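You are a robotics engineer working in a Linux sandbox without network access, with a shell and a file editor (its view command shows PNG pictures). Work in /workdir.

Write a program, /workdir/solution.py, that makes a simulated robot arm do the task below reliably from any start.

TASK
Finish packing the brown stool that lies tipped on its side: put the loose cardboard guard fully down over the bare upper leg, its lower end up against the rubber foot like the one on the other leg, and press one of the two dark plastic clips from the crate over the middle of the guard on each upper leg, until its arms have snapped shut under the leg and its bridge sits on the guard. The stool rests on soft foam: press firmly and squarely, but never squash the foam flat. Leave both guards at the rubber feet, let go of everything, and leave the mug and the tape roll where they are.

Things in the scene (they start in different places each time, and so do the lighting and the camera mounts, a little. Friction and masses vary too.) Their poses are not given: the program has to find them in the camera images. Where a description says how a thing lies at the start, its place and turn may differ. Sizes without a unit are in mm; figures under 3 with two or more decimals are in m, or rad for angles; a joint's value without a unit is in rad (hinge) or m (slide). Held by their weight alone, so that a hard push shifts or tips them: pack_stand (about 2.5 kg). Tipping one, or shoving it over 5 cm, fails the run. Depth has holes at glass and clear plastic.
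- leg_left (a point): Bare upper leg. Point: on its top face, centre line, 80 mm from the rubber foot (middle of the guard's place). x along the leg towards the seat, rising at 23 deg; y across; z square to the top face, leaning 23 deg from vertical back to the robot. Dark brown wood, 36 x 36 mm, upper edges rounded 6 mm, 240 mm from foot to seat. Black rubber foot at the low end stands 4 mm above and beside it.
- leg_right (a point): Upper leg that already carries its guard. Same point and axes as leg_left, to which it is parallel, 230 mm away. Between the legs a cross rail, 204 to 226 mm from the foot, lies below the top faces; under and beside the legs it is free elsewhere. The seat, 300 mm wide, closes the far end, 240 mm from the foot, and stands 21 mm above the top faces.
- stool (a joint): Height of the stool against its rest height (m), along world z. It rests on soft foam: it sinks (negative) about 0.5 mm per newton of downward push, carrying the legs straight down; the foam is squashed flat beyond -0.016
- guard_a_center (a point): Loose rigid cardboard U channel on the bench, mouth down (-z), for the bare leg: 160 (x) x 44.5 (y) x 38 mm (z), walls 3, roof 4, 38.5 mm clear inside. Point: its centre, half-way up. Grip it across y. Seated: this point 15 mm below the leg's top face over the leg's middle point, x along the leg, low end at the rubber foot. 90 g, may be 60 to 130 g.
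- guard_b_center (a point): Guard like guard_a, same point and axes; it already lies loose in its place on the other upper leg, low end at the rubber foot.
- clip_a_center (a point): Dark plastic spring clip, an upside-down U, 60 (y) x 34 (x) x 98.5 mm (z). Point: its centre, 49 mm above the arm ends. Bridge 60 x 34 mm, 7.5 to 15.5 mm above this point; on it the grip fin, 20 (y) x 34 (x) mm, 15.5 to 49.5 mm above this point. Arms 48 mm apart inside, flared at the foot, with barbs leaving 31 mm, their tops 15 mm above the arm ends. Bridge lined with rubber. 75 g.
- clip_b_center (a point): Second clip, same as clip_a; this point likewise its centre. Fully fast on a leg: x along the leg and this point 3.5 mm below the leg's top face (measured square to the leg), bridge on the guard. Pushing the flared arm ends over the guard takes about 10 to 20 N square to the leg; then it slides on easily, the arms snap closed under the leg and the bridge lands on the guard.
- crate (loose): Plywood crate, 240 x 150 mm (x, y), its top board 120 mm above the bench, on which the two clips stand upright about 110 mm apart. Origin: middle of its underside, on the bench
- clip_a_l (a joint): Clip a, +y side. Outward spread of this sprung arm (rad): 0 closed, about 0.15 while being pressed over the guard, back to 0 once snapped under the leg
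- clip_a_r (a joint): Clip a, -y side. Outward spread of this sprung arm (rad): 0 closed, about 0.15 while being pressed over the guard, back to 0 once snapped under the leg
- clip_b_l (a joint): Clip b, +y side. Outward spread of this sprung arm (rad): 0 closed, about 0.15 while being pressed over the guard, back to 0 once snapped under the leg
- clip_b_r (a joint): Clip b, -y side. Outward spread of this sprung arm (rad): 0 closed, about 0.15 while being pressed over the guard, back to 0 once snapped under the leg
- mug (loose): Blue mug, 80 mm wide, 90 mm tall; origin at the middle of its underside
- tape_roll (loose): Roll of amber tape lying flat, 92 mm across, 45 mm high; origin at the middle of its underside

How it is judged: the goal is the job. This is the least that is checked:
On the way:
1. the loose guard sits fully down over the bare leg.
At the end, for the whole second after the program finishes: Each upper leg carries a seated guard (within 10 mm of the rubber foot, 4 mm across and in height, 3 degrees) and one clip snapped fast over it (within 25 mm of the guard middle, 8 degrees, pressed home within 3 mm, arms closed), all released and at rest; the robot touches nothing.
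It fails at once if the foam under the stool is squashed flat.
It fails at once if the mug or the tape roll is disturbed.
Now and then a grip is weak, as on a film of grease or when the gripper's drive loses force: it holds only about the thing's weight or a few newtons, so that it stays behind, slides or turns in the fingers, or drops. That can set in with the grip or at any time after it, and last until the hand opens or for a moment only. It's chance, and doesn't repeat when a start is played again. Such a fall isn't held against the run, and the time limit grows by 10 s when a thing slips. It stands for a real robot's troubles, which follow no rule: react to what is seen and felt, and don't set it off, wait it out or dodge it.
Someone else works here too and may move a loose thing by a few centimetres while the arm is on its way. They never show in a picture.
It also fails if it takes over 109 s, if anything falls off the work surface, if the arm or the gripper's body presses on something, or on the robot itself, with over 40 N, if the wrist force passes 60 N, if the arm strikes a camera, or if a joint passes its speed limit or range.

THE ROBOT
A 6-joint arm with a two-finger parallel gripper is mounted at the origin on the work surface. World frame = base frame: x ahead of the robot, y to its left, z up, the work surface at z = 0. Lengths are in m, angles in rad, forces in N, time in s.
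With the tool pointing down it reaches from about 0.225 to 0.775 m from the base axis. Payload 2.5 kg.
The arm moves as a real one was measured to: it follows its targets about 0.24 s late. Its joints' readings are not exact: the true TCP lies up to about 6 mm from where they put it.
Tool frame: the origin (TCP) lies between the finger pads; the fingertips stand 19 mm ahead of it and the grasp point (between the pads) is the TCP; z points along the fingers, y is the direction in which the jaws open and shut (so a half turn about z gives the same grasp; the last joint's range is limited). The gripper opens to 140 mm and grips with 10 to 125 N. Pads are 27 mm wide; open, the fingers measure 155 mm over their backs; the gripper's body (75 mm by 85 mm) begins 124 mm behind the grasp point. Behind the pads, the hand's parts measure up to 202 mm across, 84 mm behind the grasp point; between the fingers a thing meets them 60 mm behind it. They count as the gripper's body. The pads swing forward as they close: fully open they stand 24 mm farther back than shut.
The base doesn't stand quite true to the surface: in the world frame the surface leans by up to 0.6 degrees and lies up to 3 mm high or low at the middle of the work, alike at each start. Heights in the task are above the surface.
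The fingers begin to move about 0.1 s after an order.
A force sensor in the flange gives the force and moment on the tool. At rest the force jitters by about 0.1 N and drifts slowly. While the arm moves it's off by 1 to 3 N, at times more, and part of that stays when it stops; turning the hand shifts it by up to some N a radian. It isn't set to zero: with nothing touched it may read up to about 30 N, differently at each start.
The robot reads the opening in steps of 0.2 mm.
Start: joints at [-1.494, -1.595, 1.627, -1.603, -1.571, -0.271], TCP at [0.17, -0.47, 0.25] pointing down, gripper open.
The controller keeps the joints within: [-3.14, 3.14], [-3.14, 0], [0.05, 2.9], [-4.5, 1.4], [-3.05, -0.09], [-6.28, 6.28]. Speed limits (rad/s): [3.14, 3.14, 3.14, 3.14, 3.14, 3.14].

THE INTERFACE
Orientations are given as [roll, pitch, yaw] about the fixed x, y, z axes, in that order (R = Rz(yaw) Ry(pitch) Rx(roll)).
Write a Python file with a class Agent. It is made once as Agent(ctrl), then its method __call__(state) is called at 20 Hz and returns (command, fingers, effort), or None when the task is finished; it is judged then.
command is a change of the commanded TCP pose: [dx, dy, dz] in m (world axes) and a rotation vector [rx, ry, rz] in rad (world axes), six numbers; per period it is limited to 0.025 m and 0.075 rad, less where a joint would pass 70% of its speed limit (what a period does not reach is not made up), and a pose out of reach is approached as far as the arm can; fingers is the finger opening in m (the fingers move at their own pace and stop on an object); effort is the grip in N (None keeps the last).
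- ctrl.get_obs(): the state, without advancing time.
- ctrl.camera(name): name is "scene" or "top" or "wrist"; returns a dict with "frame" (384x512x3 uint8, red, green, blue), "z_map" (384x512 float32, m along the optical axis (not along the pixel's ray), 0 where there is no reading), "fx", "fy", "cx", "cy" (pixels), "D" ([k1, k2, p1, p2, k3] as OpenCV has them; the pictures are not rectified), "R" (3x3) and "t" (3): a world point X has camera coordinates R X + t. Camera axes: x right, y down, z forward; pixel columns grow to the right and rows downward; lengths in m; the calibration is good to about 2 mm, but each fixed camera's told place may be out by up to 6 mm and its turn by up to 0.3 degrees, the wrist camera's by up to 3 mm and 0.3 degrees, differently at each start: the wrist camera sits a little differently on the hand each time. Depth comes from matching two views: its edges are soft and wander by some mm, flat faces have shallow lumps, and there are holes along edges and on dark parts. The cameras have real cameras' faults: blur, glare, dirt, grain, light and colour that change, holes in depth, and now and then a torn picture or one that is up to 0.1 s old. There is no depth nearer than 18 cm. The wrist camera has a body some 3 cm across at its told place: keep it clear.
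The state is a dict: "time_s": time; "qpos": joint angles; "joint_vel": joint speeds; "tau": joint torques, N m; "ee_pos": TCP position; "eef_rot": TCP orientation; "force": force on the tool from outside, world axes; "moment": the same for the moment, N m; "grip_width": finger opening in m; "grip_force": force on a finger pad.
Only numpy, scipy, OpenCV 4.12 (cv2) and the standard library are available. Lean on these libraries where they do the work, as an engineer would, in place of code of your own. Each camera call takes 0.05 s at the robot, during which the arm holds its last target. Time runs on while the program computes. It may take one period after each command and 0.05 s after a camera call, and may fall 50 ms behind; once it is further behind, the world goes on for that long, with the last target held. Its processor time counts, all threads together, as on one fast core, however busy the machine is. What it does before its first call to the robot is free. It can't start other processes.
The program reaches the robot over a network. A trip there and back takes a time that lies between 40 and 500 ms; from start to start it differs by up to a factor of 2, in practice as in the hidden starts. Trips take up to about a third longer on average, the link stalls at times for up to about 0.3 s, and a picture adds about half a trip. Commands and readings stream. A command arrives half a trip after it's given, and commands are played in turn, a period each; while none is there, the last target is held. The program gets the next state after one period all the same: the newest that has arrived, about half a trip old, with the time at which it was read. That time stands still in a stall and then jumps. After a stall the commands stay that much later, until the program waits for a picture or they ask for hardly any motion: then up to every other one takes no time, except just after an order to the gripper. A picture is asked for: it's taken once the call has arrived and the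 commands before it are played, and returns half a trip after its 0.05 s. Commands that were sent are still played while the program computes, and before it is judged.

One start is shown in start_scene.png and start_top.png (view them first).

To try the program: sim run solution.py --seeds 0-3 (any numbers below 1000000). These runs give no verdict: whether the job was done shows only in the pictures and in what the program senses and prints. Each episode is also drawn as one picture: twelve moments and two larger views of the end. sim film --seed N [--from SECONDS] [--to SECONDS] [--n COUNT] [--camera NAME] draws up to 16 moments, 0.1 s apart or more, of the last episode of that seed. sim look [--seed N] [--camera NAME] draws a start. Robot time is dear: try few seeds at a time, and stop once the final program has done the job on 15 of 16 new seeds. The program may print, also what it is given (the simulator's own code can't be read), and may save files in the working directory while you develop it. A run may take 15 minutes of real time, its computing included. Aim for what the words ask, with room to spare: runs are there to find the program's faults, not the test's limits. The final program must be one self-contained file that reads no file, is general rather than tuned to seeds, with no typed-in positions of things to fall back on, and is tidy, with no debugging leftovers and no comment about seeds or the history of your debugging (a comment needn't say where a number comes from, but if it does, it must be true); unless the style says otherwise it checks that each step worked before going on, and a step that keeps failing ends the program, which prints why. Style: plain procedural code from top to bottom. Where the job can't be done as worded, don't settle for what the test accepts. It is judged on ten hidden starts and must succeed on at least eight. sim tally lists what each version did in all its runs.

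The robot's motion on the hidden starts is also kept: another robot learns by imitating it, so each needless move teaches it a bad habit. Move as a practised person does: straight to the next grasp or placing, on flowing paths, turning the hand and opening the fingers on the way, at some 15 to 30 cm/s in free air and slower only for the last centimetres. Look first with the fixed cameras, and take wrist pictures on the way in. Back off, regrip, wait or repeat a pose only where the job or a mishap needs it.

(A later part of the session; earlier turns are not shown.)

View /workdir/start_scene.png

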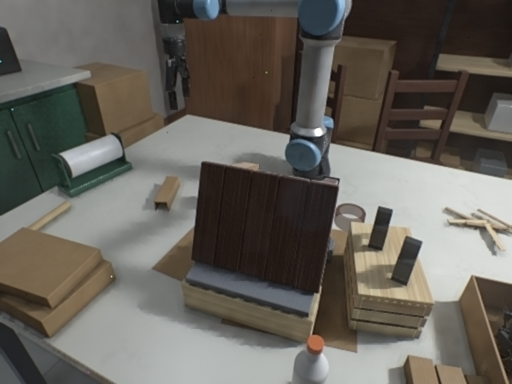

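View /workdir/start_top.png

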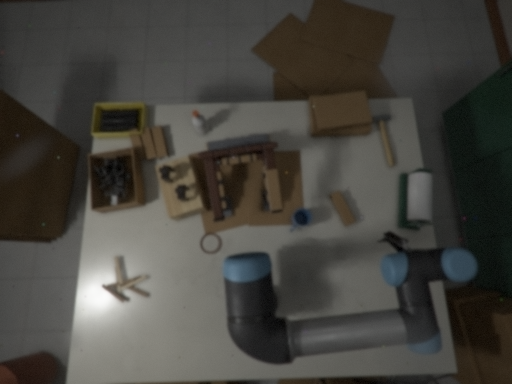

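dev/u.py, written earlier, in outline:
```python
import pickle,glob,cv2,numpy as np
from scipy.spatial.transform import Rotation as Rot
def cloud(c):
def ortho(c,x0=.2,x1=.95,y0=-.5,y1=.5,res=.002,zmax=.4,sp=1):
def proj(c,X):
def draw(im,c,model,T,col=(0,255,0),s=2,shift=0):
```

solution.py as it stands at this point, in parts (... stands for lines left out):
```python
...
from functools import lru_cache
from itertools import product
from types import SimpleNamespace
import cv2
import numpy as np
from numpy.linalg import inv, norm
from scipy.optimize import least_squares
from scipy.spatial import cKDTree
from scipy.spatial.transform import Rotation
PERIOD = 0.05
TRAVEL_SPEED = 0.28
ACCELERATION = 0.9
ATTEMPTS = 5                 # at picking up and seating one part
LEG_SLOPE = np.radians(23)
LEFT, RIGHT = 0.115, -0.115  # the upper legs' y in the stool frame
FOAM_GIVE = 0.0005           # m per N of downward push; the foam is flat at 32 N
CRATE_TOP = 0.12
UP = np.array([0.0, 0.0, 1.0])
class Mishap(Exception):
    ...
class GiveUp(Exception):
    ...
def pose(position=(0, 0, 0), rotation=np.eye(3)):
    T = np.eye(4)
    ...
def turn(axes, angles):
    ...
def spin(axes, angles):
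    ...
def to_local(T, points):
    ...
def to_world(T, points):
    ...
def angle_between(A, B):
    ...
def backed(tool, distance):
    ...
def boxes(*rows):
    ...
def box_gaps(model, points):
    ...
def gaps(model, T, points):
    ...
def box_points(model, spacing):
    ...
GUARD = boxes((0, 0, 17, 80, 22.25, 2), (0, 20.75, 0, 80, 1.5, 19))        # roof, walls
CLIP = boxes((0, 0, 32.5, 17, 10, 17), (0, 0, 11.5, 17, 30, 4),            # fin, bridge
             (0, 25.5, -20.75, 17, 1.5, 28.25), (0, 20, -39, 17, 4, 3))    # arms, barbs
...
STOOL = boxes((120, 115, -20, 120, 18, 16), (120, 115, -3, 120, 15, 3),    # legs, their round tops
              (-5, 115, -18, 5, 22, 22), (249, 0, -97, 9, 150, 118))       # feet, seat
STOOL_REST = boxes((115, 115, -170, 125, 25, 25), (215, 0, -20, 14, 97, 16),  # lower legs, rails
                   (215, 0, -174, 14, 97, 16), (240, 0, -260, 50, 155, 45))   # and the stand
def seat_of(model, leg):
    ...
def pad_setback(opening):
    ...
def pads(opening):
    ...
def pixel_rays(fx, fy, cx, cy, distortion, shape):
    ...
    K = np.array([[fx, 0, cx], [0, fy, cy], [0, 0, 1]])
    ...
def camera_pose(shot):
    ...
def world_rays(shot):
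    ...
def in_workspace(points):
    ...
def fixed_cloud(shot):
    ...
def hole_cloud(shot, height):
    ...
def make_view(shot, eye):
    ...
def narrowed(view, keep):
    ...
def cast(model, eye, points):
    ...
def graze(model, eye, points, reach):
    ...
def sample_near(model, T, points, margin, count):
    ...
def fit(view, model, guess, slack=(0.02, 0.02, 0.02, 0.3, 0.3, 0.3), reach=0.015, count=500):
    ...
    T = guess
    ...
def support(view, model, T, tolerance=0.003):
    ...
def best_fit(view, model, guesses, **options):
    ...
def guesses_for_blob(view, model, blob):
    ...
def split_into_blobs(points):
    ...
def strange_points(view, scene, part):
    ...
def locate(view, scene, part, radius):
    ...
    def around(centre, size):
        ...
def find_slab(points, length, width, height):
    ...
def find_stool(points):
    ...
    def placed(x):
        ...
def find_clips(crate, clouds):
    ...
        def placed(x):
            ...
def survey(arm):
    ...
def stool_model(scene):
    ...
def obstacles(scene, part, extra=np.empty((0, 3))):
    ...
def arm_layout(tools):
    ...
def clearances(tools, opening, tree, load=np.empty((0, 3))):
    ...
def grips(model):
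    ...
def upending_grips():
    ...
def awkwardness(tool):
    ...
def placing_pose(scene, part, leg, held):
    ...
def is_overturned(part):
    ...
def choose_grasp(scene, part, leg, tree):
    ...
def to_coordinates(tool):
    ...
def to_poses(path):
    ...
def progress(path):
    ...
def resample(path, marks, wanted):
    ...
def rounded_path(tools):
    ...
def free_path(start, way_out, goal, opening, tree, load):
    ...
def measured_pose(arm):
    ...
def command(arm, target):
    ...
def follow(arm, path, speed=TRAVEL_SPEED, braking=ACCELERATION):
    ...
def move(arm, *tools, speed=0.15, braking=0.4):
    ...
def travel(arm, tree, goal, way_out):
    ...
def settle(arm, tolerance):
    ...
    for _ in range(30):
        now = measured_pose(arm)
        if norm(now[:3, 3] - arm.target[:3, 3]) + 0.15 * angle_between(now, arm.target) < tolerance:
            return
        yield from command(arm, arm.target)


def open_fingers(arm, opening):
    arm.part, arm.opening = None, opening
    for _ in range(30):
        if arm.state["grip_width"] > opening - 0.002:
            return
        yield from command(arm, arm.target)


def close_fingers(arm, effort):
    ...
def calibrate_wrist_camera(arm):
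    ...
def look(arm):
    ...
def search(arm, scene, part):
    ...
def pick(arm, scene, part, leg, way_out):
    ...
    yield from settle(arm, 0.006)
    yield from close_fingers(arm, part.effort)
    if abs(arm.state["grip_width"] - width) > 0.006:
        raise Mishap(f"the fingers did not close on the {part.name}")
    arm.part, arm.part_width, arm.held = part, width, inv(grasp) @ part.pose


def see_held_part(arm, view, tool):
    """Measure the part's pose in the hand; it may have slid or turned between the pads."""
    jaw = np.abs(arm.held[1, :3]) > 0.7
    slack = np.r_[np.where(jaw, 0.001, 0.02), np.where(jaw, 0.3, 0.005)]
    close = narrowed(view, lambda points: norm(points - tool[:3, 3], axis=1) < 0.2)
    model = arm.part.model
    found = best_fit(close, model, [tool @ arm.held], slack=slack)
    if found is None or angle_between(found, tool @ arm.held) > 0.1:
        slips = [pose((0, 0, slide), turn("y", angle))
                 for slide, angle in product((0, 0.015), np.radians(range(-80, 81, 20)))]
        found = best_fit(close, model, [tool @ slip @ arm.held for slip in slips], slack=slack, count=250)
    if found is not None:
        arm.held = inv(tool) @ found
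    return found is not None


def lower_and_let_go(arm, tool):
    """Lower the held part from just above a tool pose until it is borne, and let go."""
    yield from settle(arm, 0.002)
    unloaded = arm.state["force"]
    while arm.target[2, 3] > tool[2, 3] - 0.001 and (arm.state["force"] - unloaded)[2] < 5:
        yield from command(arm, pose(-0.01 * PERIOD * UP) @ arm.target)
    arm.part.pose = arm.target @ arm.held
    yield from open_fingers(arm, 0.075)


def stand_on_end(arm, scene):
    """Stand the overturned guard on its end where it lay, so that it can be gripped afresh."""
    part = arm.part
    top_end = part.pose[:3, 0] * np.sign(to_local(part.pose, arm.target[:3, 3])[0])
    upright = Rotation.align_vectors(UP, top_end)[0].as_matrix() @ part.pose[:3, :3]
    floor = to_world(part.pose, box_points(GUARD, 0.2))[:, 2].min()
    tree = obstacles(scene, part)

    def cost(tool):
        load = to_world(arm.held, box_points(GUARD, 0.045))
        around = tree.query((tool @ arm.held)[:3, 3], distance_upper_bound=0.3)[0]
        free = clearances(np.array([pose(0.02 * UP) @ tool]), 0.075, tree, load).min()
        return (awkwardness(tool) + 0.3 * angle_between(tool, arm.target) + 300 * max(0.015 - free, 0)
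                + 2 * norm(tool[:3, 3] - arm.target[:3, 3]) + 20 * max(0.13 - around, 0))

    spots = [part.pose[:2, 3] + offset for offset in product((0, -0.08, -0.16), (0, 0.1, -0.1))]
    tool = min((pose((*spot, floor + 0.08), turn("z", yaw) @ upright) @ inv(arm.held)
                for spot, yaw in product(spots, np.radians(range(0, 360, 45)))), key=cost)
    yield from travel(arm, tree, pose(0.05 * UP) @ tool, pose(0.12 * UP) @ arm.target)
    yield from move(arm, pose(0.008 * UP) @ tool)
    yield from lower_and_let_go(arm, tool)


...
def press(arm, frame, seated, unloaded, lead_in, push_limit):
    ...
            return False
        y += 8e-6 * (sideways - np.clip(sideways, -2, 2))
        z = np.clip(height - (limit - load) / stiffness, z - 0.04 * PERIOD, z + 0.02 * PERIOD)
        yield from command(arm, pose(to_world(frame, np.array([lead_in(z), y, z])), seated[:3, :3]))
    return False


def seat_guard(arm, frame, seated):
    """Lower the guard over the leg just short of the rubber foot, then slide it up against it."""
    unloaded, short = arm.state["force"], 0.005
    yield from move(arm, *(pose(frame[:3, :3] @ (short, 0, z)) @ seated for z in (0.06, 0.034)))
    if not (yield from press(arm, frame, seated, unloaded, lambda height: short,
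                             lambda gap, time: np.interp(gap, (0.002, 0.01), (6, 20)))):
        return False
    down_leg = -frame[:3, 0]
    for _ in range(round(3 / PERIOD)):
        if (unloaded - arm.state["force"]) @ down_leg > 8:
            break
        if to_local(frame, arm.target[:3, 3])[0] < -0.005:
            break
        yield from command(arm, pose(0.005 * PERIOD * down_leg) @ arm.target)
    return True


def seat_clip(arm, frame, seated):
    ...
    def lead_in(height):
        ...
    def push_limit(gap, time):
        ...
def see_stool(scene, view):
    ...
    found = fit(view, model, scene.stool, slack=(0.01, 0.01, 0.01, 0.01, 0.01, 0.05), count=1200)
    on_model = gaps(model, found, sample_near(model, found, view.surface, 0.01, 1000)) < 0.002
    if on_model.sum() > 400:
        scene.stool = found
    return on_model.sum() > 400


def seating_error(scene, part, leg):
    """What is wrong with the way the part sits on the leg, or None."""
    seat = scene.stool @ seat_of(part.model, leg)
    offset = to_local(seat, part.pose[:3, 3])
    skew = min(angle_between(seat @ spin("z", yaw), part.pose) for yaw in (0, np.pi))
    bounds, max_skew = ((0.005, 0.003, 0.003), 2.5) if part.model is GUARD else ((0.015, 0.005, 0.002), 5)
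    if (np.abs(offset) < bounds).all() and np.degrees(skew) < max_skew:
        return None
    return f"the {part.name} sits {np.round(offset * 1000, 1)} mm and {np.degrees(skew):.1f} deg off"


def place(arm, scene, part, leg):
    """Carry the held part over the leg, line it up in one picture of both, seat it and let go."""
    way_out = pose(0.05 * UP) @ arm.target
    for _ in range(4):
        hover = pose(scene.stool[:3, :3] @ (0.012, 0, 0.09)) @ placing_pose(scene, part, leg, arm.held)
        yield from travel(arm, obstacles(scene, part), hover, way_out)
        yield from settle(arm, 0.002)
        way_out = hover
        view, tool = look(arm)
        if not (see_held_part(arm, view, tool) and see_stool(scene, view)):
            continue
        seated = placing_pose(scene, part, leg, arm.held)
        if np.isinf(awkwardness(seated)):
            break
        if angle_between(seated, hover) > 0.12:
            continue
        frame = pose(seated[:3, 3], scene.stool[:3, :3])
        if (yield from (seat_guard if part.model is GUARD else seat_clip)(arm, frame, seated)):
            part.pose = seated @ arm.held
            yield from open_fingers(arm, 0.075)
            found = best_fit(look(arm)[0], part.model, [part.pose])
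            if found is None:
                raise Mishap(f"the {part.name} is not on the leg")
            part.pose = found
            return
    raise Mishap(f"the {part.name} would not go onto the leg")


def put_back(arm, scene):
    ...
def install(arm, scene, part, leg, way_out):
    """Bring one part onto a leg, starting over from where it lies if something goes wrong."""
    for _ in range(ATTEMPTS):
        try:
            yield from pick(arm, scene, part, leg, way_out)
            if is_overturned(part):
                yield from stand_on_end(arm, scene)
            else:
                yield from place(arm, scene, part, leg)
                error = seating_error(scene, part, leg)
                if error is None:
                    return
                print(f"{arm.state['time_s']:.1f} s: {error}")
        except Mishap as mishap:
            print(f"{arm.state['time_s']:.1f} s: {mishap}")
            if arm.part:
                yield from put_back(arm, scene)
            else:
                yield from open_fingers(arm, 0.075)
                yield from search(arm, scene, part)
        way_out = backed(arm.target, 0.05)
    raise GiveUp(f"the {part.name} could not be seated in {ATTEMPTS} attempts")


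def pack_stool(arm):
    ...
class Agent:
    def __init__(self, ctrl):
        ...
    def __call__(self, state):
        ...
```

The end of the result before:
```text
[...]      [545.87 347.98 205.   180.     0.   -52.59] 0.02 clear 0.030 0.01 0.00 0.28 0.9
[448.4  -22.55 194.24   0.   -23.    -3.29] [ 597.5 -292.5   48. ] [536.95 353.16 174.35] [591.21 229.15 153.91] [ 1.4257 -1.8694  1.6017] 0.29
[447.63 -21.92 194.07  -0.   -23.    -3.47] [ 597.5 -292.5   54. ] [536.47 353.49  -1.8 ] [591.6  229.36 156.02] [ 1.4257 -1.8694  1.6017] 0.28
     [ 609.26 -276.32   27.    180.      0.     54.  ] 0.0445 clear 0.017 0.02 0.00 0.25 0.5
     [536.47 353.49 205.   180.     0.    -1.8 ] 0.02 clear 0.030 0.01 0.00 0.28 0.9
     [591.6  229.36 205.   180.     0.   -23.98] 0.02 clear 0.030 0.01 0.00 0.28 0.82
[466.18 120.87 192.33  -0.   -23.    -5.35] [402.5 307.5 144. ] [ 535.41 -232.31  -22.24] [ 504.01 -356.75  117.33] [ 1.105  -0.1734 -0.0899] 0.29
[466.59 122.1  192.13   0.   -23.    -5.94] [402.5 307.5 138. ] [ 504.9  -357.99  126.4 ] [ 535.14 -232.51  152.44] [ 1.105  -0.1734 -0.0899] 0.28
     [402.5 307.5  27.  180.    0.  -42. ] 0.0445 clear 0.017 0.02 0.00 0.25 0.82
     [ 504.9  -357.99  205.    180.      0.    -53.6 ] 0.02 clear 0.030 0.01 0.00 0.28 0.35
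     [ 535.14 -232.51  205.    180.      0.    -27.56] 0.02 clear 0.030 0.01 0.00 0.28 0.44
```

```bash
cd /workdir/dev; mkdir -p log; cat > wrap.py <<'E'
import sys,pickle,time,numpy as np
sys.path.insert(0,'/workdir')
import solution as S
from scipy.spatial.transform import Rotation as Rot
np.set_printoptions(precision=1,suppress=True,linewidth=200)
def six(T): return np.r_[T[:3,3]*1e3,Rot.from_matrix(T[:3,:3]).as_euler('xyz',degrees=True)]
G={'ph':''}
def rec(*a): pickle.dump(a,G['f']);G['f'].flush()
def say(*a): rec('say',G['arm'].state['time_s'],' '.join(map(str,a)))
def phase(n):
    f=getattr(S,n)
    def g(*a,**k):
        old=G['ph'];G['ph']=n
        try: r=yield from f(*a,**k)
        finally: G['ph']=old
        if n in('press','pick','search','put_back','stand_on_end'): say(n,'->',r)
        return r
    setattr(S,n,g)
for n in 'press seat_guard seat_clip travel move settle close_fingers open_fingers pick search put_back stand_on_end lower_and_let_go'.split(): phase(n)
def after(n,h):
    f=getattr(S,n)
    def g(*a,**k):
        t=time.process_time();pre=pickle.dumps(a[1:]) if n=='locate' else None
        r=f(*a,**k);say(n,h(r,*a),'cpu %.2f'%(time.process_time()-t))
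        if pre: rec('args',pre)
        return r
    setattr(S,n,g)
def h1(r,v,sc,p,*a):
    if r is not None: rec('fit',p.model,r);return six(r),six(p.pose)
def h2(r,arm,v,tool): rec('fit',arm.part.model,tool@arm.held);return r,six(arm.held)
def h3(r,sc,v): rec('fit',S.stool_model(sc),sc.stool);return r,six(sc.stool)
def h4(r,sc,p,leg): rec('fit',p.model,p.pose);return r,six(np.linalg.inv(sc.stool@S.seat_of(p.model,leg))@p.pose)
after('locate',h1);after('see_held_part',h2);after('see_stool',h3);after('seating_error',h4)
class C:
    def __init__(s,c): s.c=c;s.get_obs=c.get_obs
    def camera(s,n):
        r=s.c.camera(n);a=G['arm'];rec('pic',n,r,s.c.get_obs(),getattr(a,'mount',None),getattr(a,'eye',None));return r
class Agent(S.Agent):
    def __init__(s,c):
        super().__init__(C(c));G['arm']=s.arm
        n='%d'%(abs(s.arm.state['force'][1])*1e4);G['f']=open('/workdir/dev/log/'+n,'wb');print('log',n)
    def __call__(s,st):
        r=super().__call__(st);rec('st',st,s.arm.target,G['ph']);return r
E
cat > show.py <<'E'
import sys;sys.path.insert(0,'/workdir')
from u import *
def load(n):
    f=open('/workdir/dev/log/'+n,'rb');L=[]
    while 1:
        try:L.append(pickle.load(f))
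        except Exception:return L
if __name__=='__main__':
    L=load(sys.argv[1]);mode=sys.argv[2]
    t0,t1=map(float,sys.argv[3:5]) if len(sys.argv)>3 else (0,999)
    I=[];St=np.eye(4);k=0;t=0;f0=0
    np.set_printoptions(precision=1)
    for e in L:
        if e[0]=='st':t=e[1]['time_s']
        if e[0]=='fit' and len(e[1])>8:St=e[2]
        if e[0]=='pic':f0=e[3]['force']
        if not t0<=t<=t1: continue
        if e[0]=='say' and 's' in mode:print('%.2f'%e[1],e[2].replace('array','').replace('  ',' '))
        if e[0]=='pic' and e[1]=='wrist' and e[4] is not None:
            c=e[2];I.append(c['frame'][...,::-1].copy());Rt=np.array(c['R']).T@e[4][:3,:3].T;sh=Rt@(e[5]-e[4][:3,3]);cv2.putText(I[-1],'%.1f'%t,(5,20),0,.6,(0,0,255),2)
        if e[0]=='fit' and I:draw(I[-1],c,e[1],e[2],s=1,shift=sh)
        if e[0]=='st' and ('a' in mode or 'f' in mode and e[3] in('press','seat_guard','seat_clip','open_fingers')):
            k+=1
            if k%2==0:s=e[1];print('   %.2f'%t,e[3],(e[2][:3,3]-St[:3,3])@St[:3,:3]*1e3,(s['ee_pos']-St[:3,3])@St[:3,:3]*1e3,(s['force']-f0)@St[:3,:3],'Fz %.1f w %.1f g %.0f'%((s['force']-f0)[2],s['grip_width']*1e3,s['grip_force']))
    if 'p' in mode:
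        while len(I)%3:I.append(I[0]*0)
        cv2.imwrite('/workdir/dev/a.png',np.vstack([np.hstack(I[i:i+3]) for i in range(0,min(len(I),15),3)]))
E
cd ..; sim run dev/wrap.py --seeds 3
```

```text
seed 3: ran (29.99 s, 3.61 s of it while the program computed)
  peaks (forces smoothed over 0.04 s; joint_speed as a share of its limit): {'wrist_N': 7.59, 'joint_speed': 0.5}; upsets: ['guard_a was moved 25 mm at 2.2 s']
  printed:
    log 3952
    14.9 s: the guard sits [ 6.4 -0.4  0.2] mm and 0.3 deg off
    16.4 s: the guard is not where it was
    Stopped: the guard is nowhere to be seen
seed 3 drawn, picture: /workdir/pics/film_13_3.png
1 run
```

```bash
cd /workdir/dev; python3 show.py 3952 sfp
```

View /workdir/dev/a.png

```text
3.58 locate (([ 549.1, -313.9,  22. ,  2.1,  0.8, 153.5]), ([ 562.5, -342.5,  19. ,  0. ,  0. , 150. ])) cpu 0.02
5.33 pick -> None
8.76 see_held_part (True, ([  0.5,  0.1,  8.3, 179.9,  0.3, -179.7])) cpu 0.01
8.76 see_stool (np.True_, ([456.1, -40.2, 196.8, -0.6, -23.6,  2.3])) cpu 0.05
   9.54 press [ 84.5 115.2  29.3] [ 86.1 114.7  46.3] [ 0.5 -0.9  0.6] Fz 0.8 w 43.0 g 39
   9.65 press [ 84.5 115.2  28.7] [ 85.1 114.9  37.4] [-0.4 -1.  -0.4] Fz -0.5 w 43.0 g 39
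   9.74 press [ 84.5 115.2  24.7] [ 84.7 115.1  32.6] [ 0.3 -1.3  0.3] Fz 0.4 w 43.0 g 39
   9.85 press [ 84.5 115.2  22.1] [ 84.4 115.1  30.5] [-0.2 -0.4  0.2] Fz 0.2 w 43.0 g 39
   9.95 press [ 84.5 115.2  21.6] [ 84.4 115.1  29.3] [ 0.6 -0.7  1.5] Fz 1.6 w 43.0 g 39
   10.05 press [ 84.5 115.2  18.7] [ 84.4 115.1  27.1] [-0.4 -0.1  0.1] Fz -0.0 w 43.0 g 39
   10.13 press [ 84.5 115.2  17.1] [ 84.3 115.2  25.1] [-0.2 -0.9  1.1] Fz 1.0 w 43.0 g 39
   10.23 press [ 84.5 115.2  15.1] [ 84.3 115.2  23.4] [-0.3 -1.8  0.4] Fz 0.3 w 43.0 g 39
   10.35 press [ 84.5 115.2  13. ] [ 84.4 115.1  21.3] [-0.7 -1.8  0.6] Fz 0.3 w 43.0 g 39
   10.43 press [ 84.5 115.2  11.4] [ 84.4 115.1  19.6] [-1.5 -0.7  0.8] Fz 0.1 w 43.0 g 39
   10.55 press [ 84.5 115.2   9. ] [ 84.3 115.1  17.3] [-0.2 -0.8  0.6] Fz 0.5 w 43.0 g 39
   10.64 press [ 84.5 115.2   7.2] [ 84.3 115.1  15.5] [-0.5 -1.4  0.4] Fz 0.2 w 43.0 g 39
   10.74 press [ 84.5 115.2   5.3] [ 84.3 115.1  13.6] [ 0.3 -1.4  0.1] Fz 0.2 w 43.0 g 39
   10.84 press [ 84.5 115.2   3.5] [ 84.4 115.1  11.7] [-0.2 -0.8  0.8] Fz 0.6 w 43.0 g 39
   10.95 press [ 84.5 115.2   1.1] [ 84.3 115.1   9.5] [-0.5 -0.5  0.3] Fz 0.0 w 43.0 g 39
   11.04 press [ 84.5 115.2  -0.5] [ 84.3 115.1   7.6] [-0.2 -1.6  0.8] Fz 0.7 w 43.0 g 39
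   11.08 press [ 84.5 115.2  -1.6] [ 84.3 115.1   6.9] [ 0.3 -0.7 -0.2] Fz -0.0 w 43.0 g 39
   11.25 press [ 84.5 115.2  -4.7] [ 84.3 115.1   3.6] [-0.8 -0.7  0.5] Fz 0.1 w 43.0 g 39
   11.34 press [ 84.5 115.2  -5.5] [ 84.3 115.1   2.1] [-0.1 -0.9  0.3] Fz 0.2 w 43.0 g 39
   11.43 press [ 84.5 115.2  -5.8] [ 84.4 115.1   0.6] [-0.6 -0.8  0.3] Fz 0.1 w 43.0 g 39
   11.55 press [ 84.5 115.2  -6.5] [ 84.3 115.1  -1.9] [-0.1 -1.3  0.6] Fz 0.5 w 43.0 g 39
   11.65 press [ 84.5 115.2  -6.9] [ 84.3 115.1  -3.7] [ 0.  -0.8  0.6] Fz 0.6 w 43.0 g 39
   11.74 press [ 84.5 115.2  -7.2] [ 84.3 115.1  -4.7] [-0.4 -0.5  0.2] Fz 0.0 w 43.0 g 39
   11.83 press [ 84.5 115.2  -7.9] [ 84.3 115.1  -5.5] [-0.7 -1.4  0.4] Fz 0.1 w 43.0 g 39
   11.95 press [ 84.5 115.2  -8.9] [ 84.3 115.1  -6.3] [ 0.3 -0.6 -0.3] Fz -0.2 w 43.0 g 39
   12.05 press [ 84.5 115.2  -8.7] [ 84.3 115.1  -6.8] [-1.  -1.1  1.4] Fz 0.9 w 43.0 g 39
   12.15 press [ 84.5 115.2  -8.5] [ 84.3 115.1  -7.3] [-1.2 -0.9  3. ] Fz 2.3 w 43.0 g 39
   12.25 press [ 84.5 115.2  -8.6] [ 84.4 115.1  -7.9] [-1.3 -1.2  4.1] Fz 3.3 w 43.0 g 39
12.30 press -> True
   12.34 seat_guard [ 84.  115.2  -8.6] [ 84.4 115.1  -8.2] [-1.9 -1.3  5.1] Fz 4.0 w 43.0 g 40
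   12.45 seat_guard [ 83.5 115.2  -8.6] [ 84.4 115.1  -8.4] [-1.9 -1.4  5.8] Fz 4.6 w 43.0 g 40
   12.55 seat_guard [ 83.  115.2  -8.6] [ 84.4 115.1  -8.4] [-2.  -1.1  5.8] Fz 4.6 w 43.0 g 40
   12.62 seat_guard [ 82.5 115.2  -8.6] [ 84.4 115.1  -8.4] [-0.8 -1.4  4.9] Fz 4.2 w 43.0 g 40
   12.74 seat_guard [ 82.  115.2  -8.6] [ 84.2 115.1  -8.4] [ 0.9 -1.   4.3] Fz 4.3 w 43.0 g 39
   12.84 seat_guard [ 81.5 115.2  -8.6] [ 83.8 115.1  -8.4] [ 1.1 -0.4  4.7] Fz 4.8 w 43.0 g 39
   12.94 seat_guard [ 81.  115.2  -8.6] [ 83.4 115.1  -8.4] [ 1.6 -0.7  3.8] Fz 4.1 w 43.0 g 39
   13.04 seat_guard [ 80.5 115.2  -8.6] [ 82.9 115.1  -8.4] [ 1.2 -0.6  3.9] Fz 4.1 w 43.0 g 39
   13.14 seat_guard [ 80.  115.2  -8.6] [ 82.4 115.1  -8.4] [ 1.  -0.5  3.8] Fz 3.9 w 43.0 g 39
   13.25 seat_guard [ 79.5 115.2  -8.6] [ 81.9 115.1  -8.4] [ 1.4 -1.1  3.9] Fz 4.2 w 43.0 g 39
   13.34 seat_guard [ 79.  115.2  -8.6] [ 81.5 115.1  -8.4] [ 0.9 -0.7  3.9] Fz 4.0 w 43.0 g 39
   13.44 seat_guard [ 78.5 115.2  -8.6] [ 81.  115.1  -8.4] [ 1.6 -0.6  3.6] Fz 3.9 w 43.0 g 39
   13.54 seat_guard [ 78.  115.2  -8.6] [ 80.5 115.1  -8.4] [ 1.3 -0.3  3.6] Fz 3.8 w 43.0 g 39
   13.64 seat_guard [ 77.5 115.2  -8.6] [ 80.  115.1  -8.4] [ 2.4 -0.2  3.6] Fz 4.3 w 43.0 g 39
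   13.74 seat_guard [ 77.  115.2  -8.6] [ 79.5 115.1  -8.4] [ 1.5 -0.9  4. ] Fz 4.3 w 43.0 g 39
   13.84 seat_guard [ 76.5 115.2  -8.6] [ 79.  115.1  -8.4] [ 1.6 -0.7  4. ] Fz 4.4 w 43.0 g 39
   13.94 seat_guard [ 76.  115.2  -8.6] [ 78.6 115.1  -8.4] [ 3.5 -0.4  3.1] Fz 4.2 w 43.0 g 39
   14.04 seat_guard [ 75.5 115.2  -8.6] [ 78.4 115.1  -8.2] [ 6.6 -0.1  1.8] Fz 4.3 w 43.0 g 39
   14.14 seat_guard [ 75.  115.2  -8.6] [ 78.1 115.1  -8.1] [ 6.8 -0.8  1.9] Fz 4.4 w 43.0 g 39
   14.24 seat_guard [ 74.5 115.2  -8.6] [ 77.7 115.   -8.1] [ 7.4 -1.3  1.6] Fz 4.4 w 43.0 g 39
   14.35 open_fingers [ 74.5 115.2  -8.6] [ 77.2 114.9  -8.1] [ 7.9 -2.3  1.7] Fz 4.7 w 43.0 g 39
   14.45 open_fingers [ 74.5 115.2  -8.6] [ 76.7 114.9  -8. ] [ 7.6 -2.3  1.9] Fz 4.8 w 43.0 g 39
   14.55 open_fingers [ 74.5 115.2  -8.6] [ 76.3 114.9  -8. ] [ 7.3 -2.1  2.5] Fz 5.2 w 43.0 g 39
   14.63 open_fingers [ 74.5 115.2  -8.6] [ 75.  115.1  -8.6] [-0.7 -0.6  0.9] Fz 0.6 w 61.2 g 0
14.93 seating_error ('the guard sits [ 6.4 -0.4 0.2] mm and 0.3 deg off', ([ 6.4, -0.4,  0.2, -0.3, -0.1, 179.9])) cpu 0.00
16.38 locate None cpu 0.22
18.12 locate None cpu 0.62
20.36 locate None cpu 0.48
22.73 locate None cpu 0.57
25.77 locate None cpu 0.45
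28.19 locate None cpu 0.40
```

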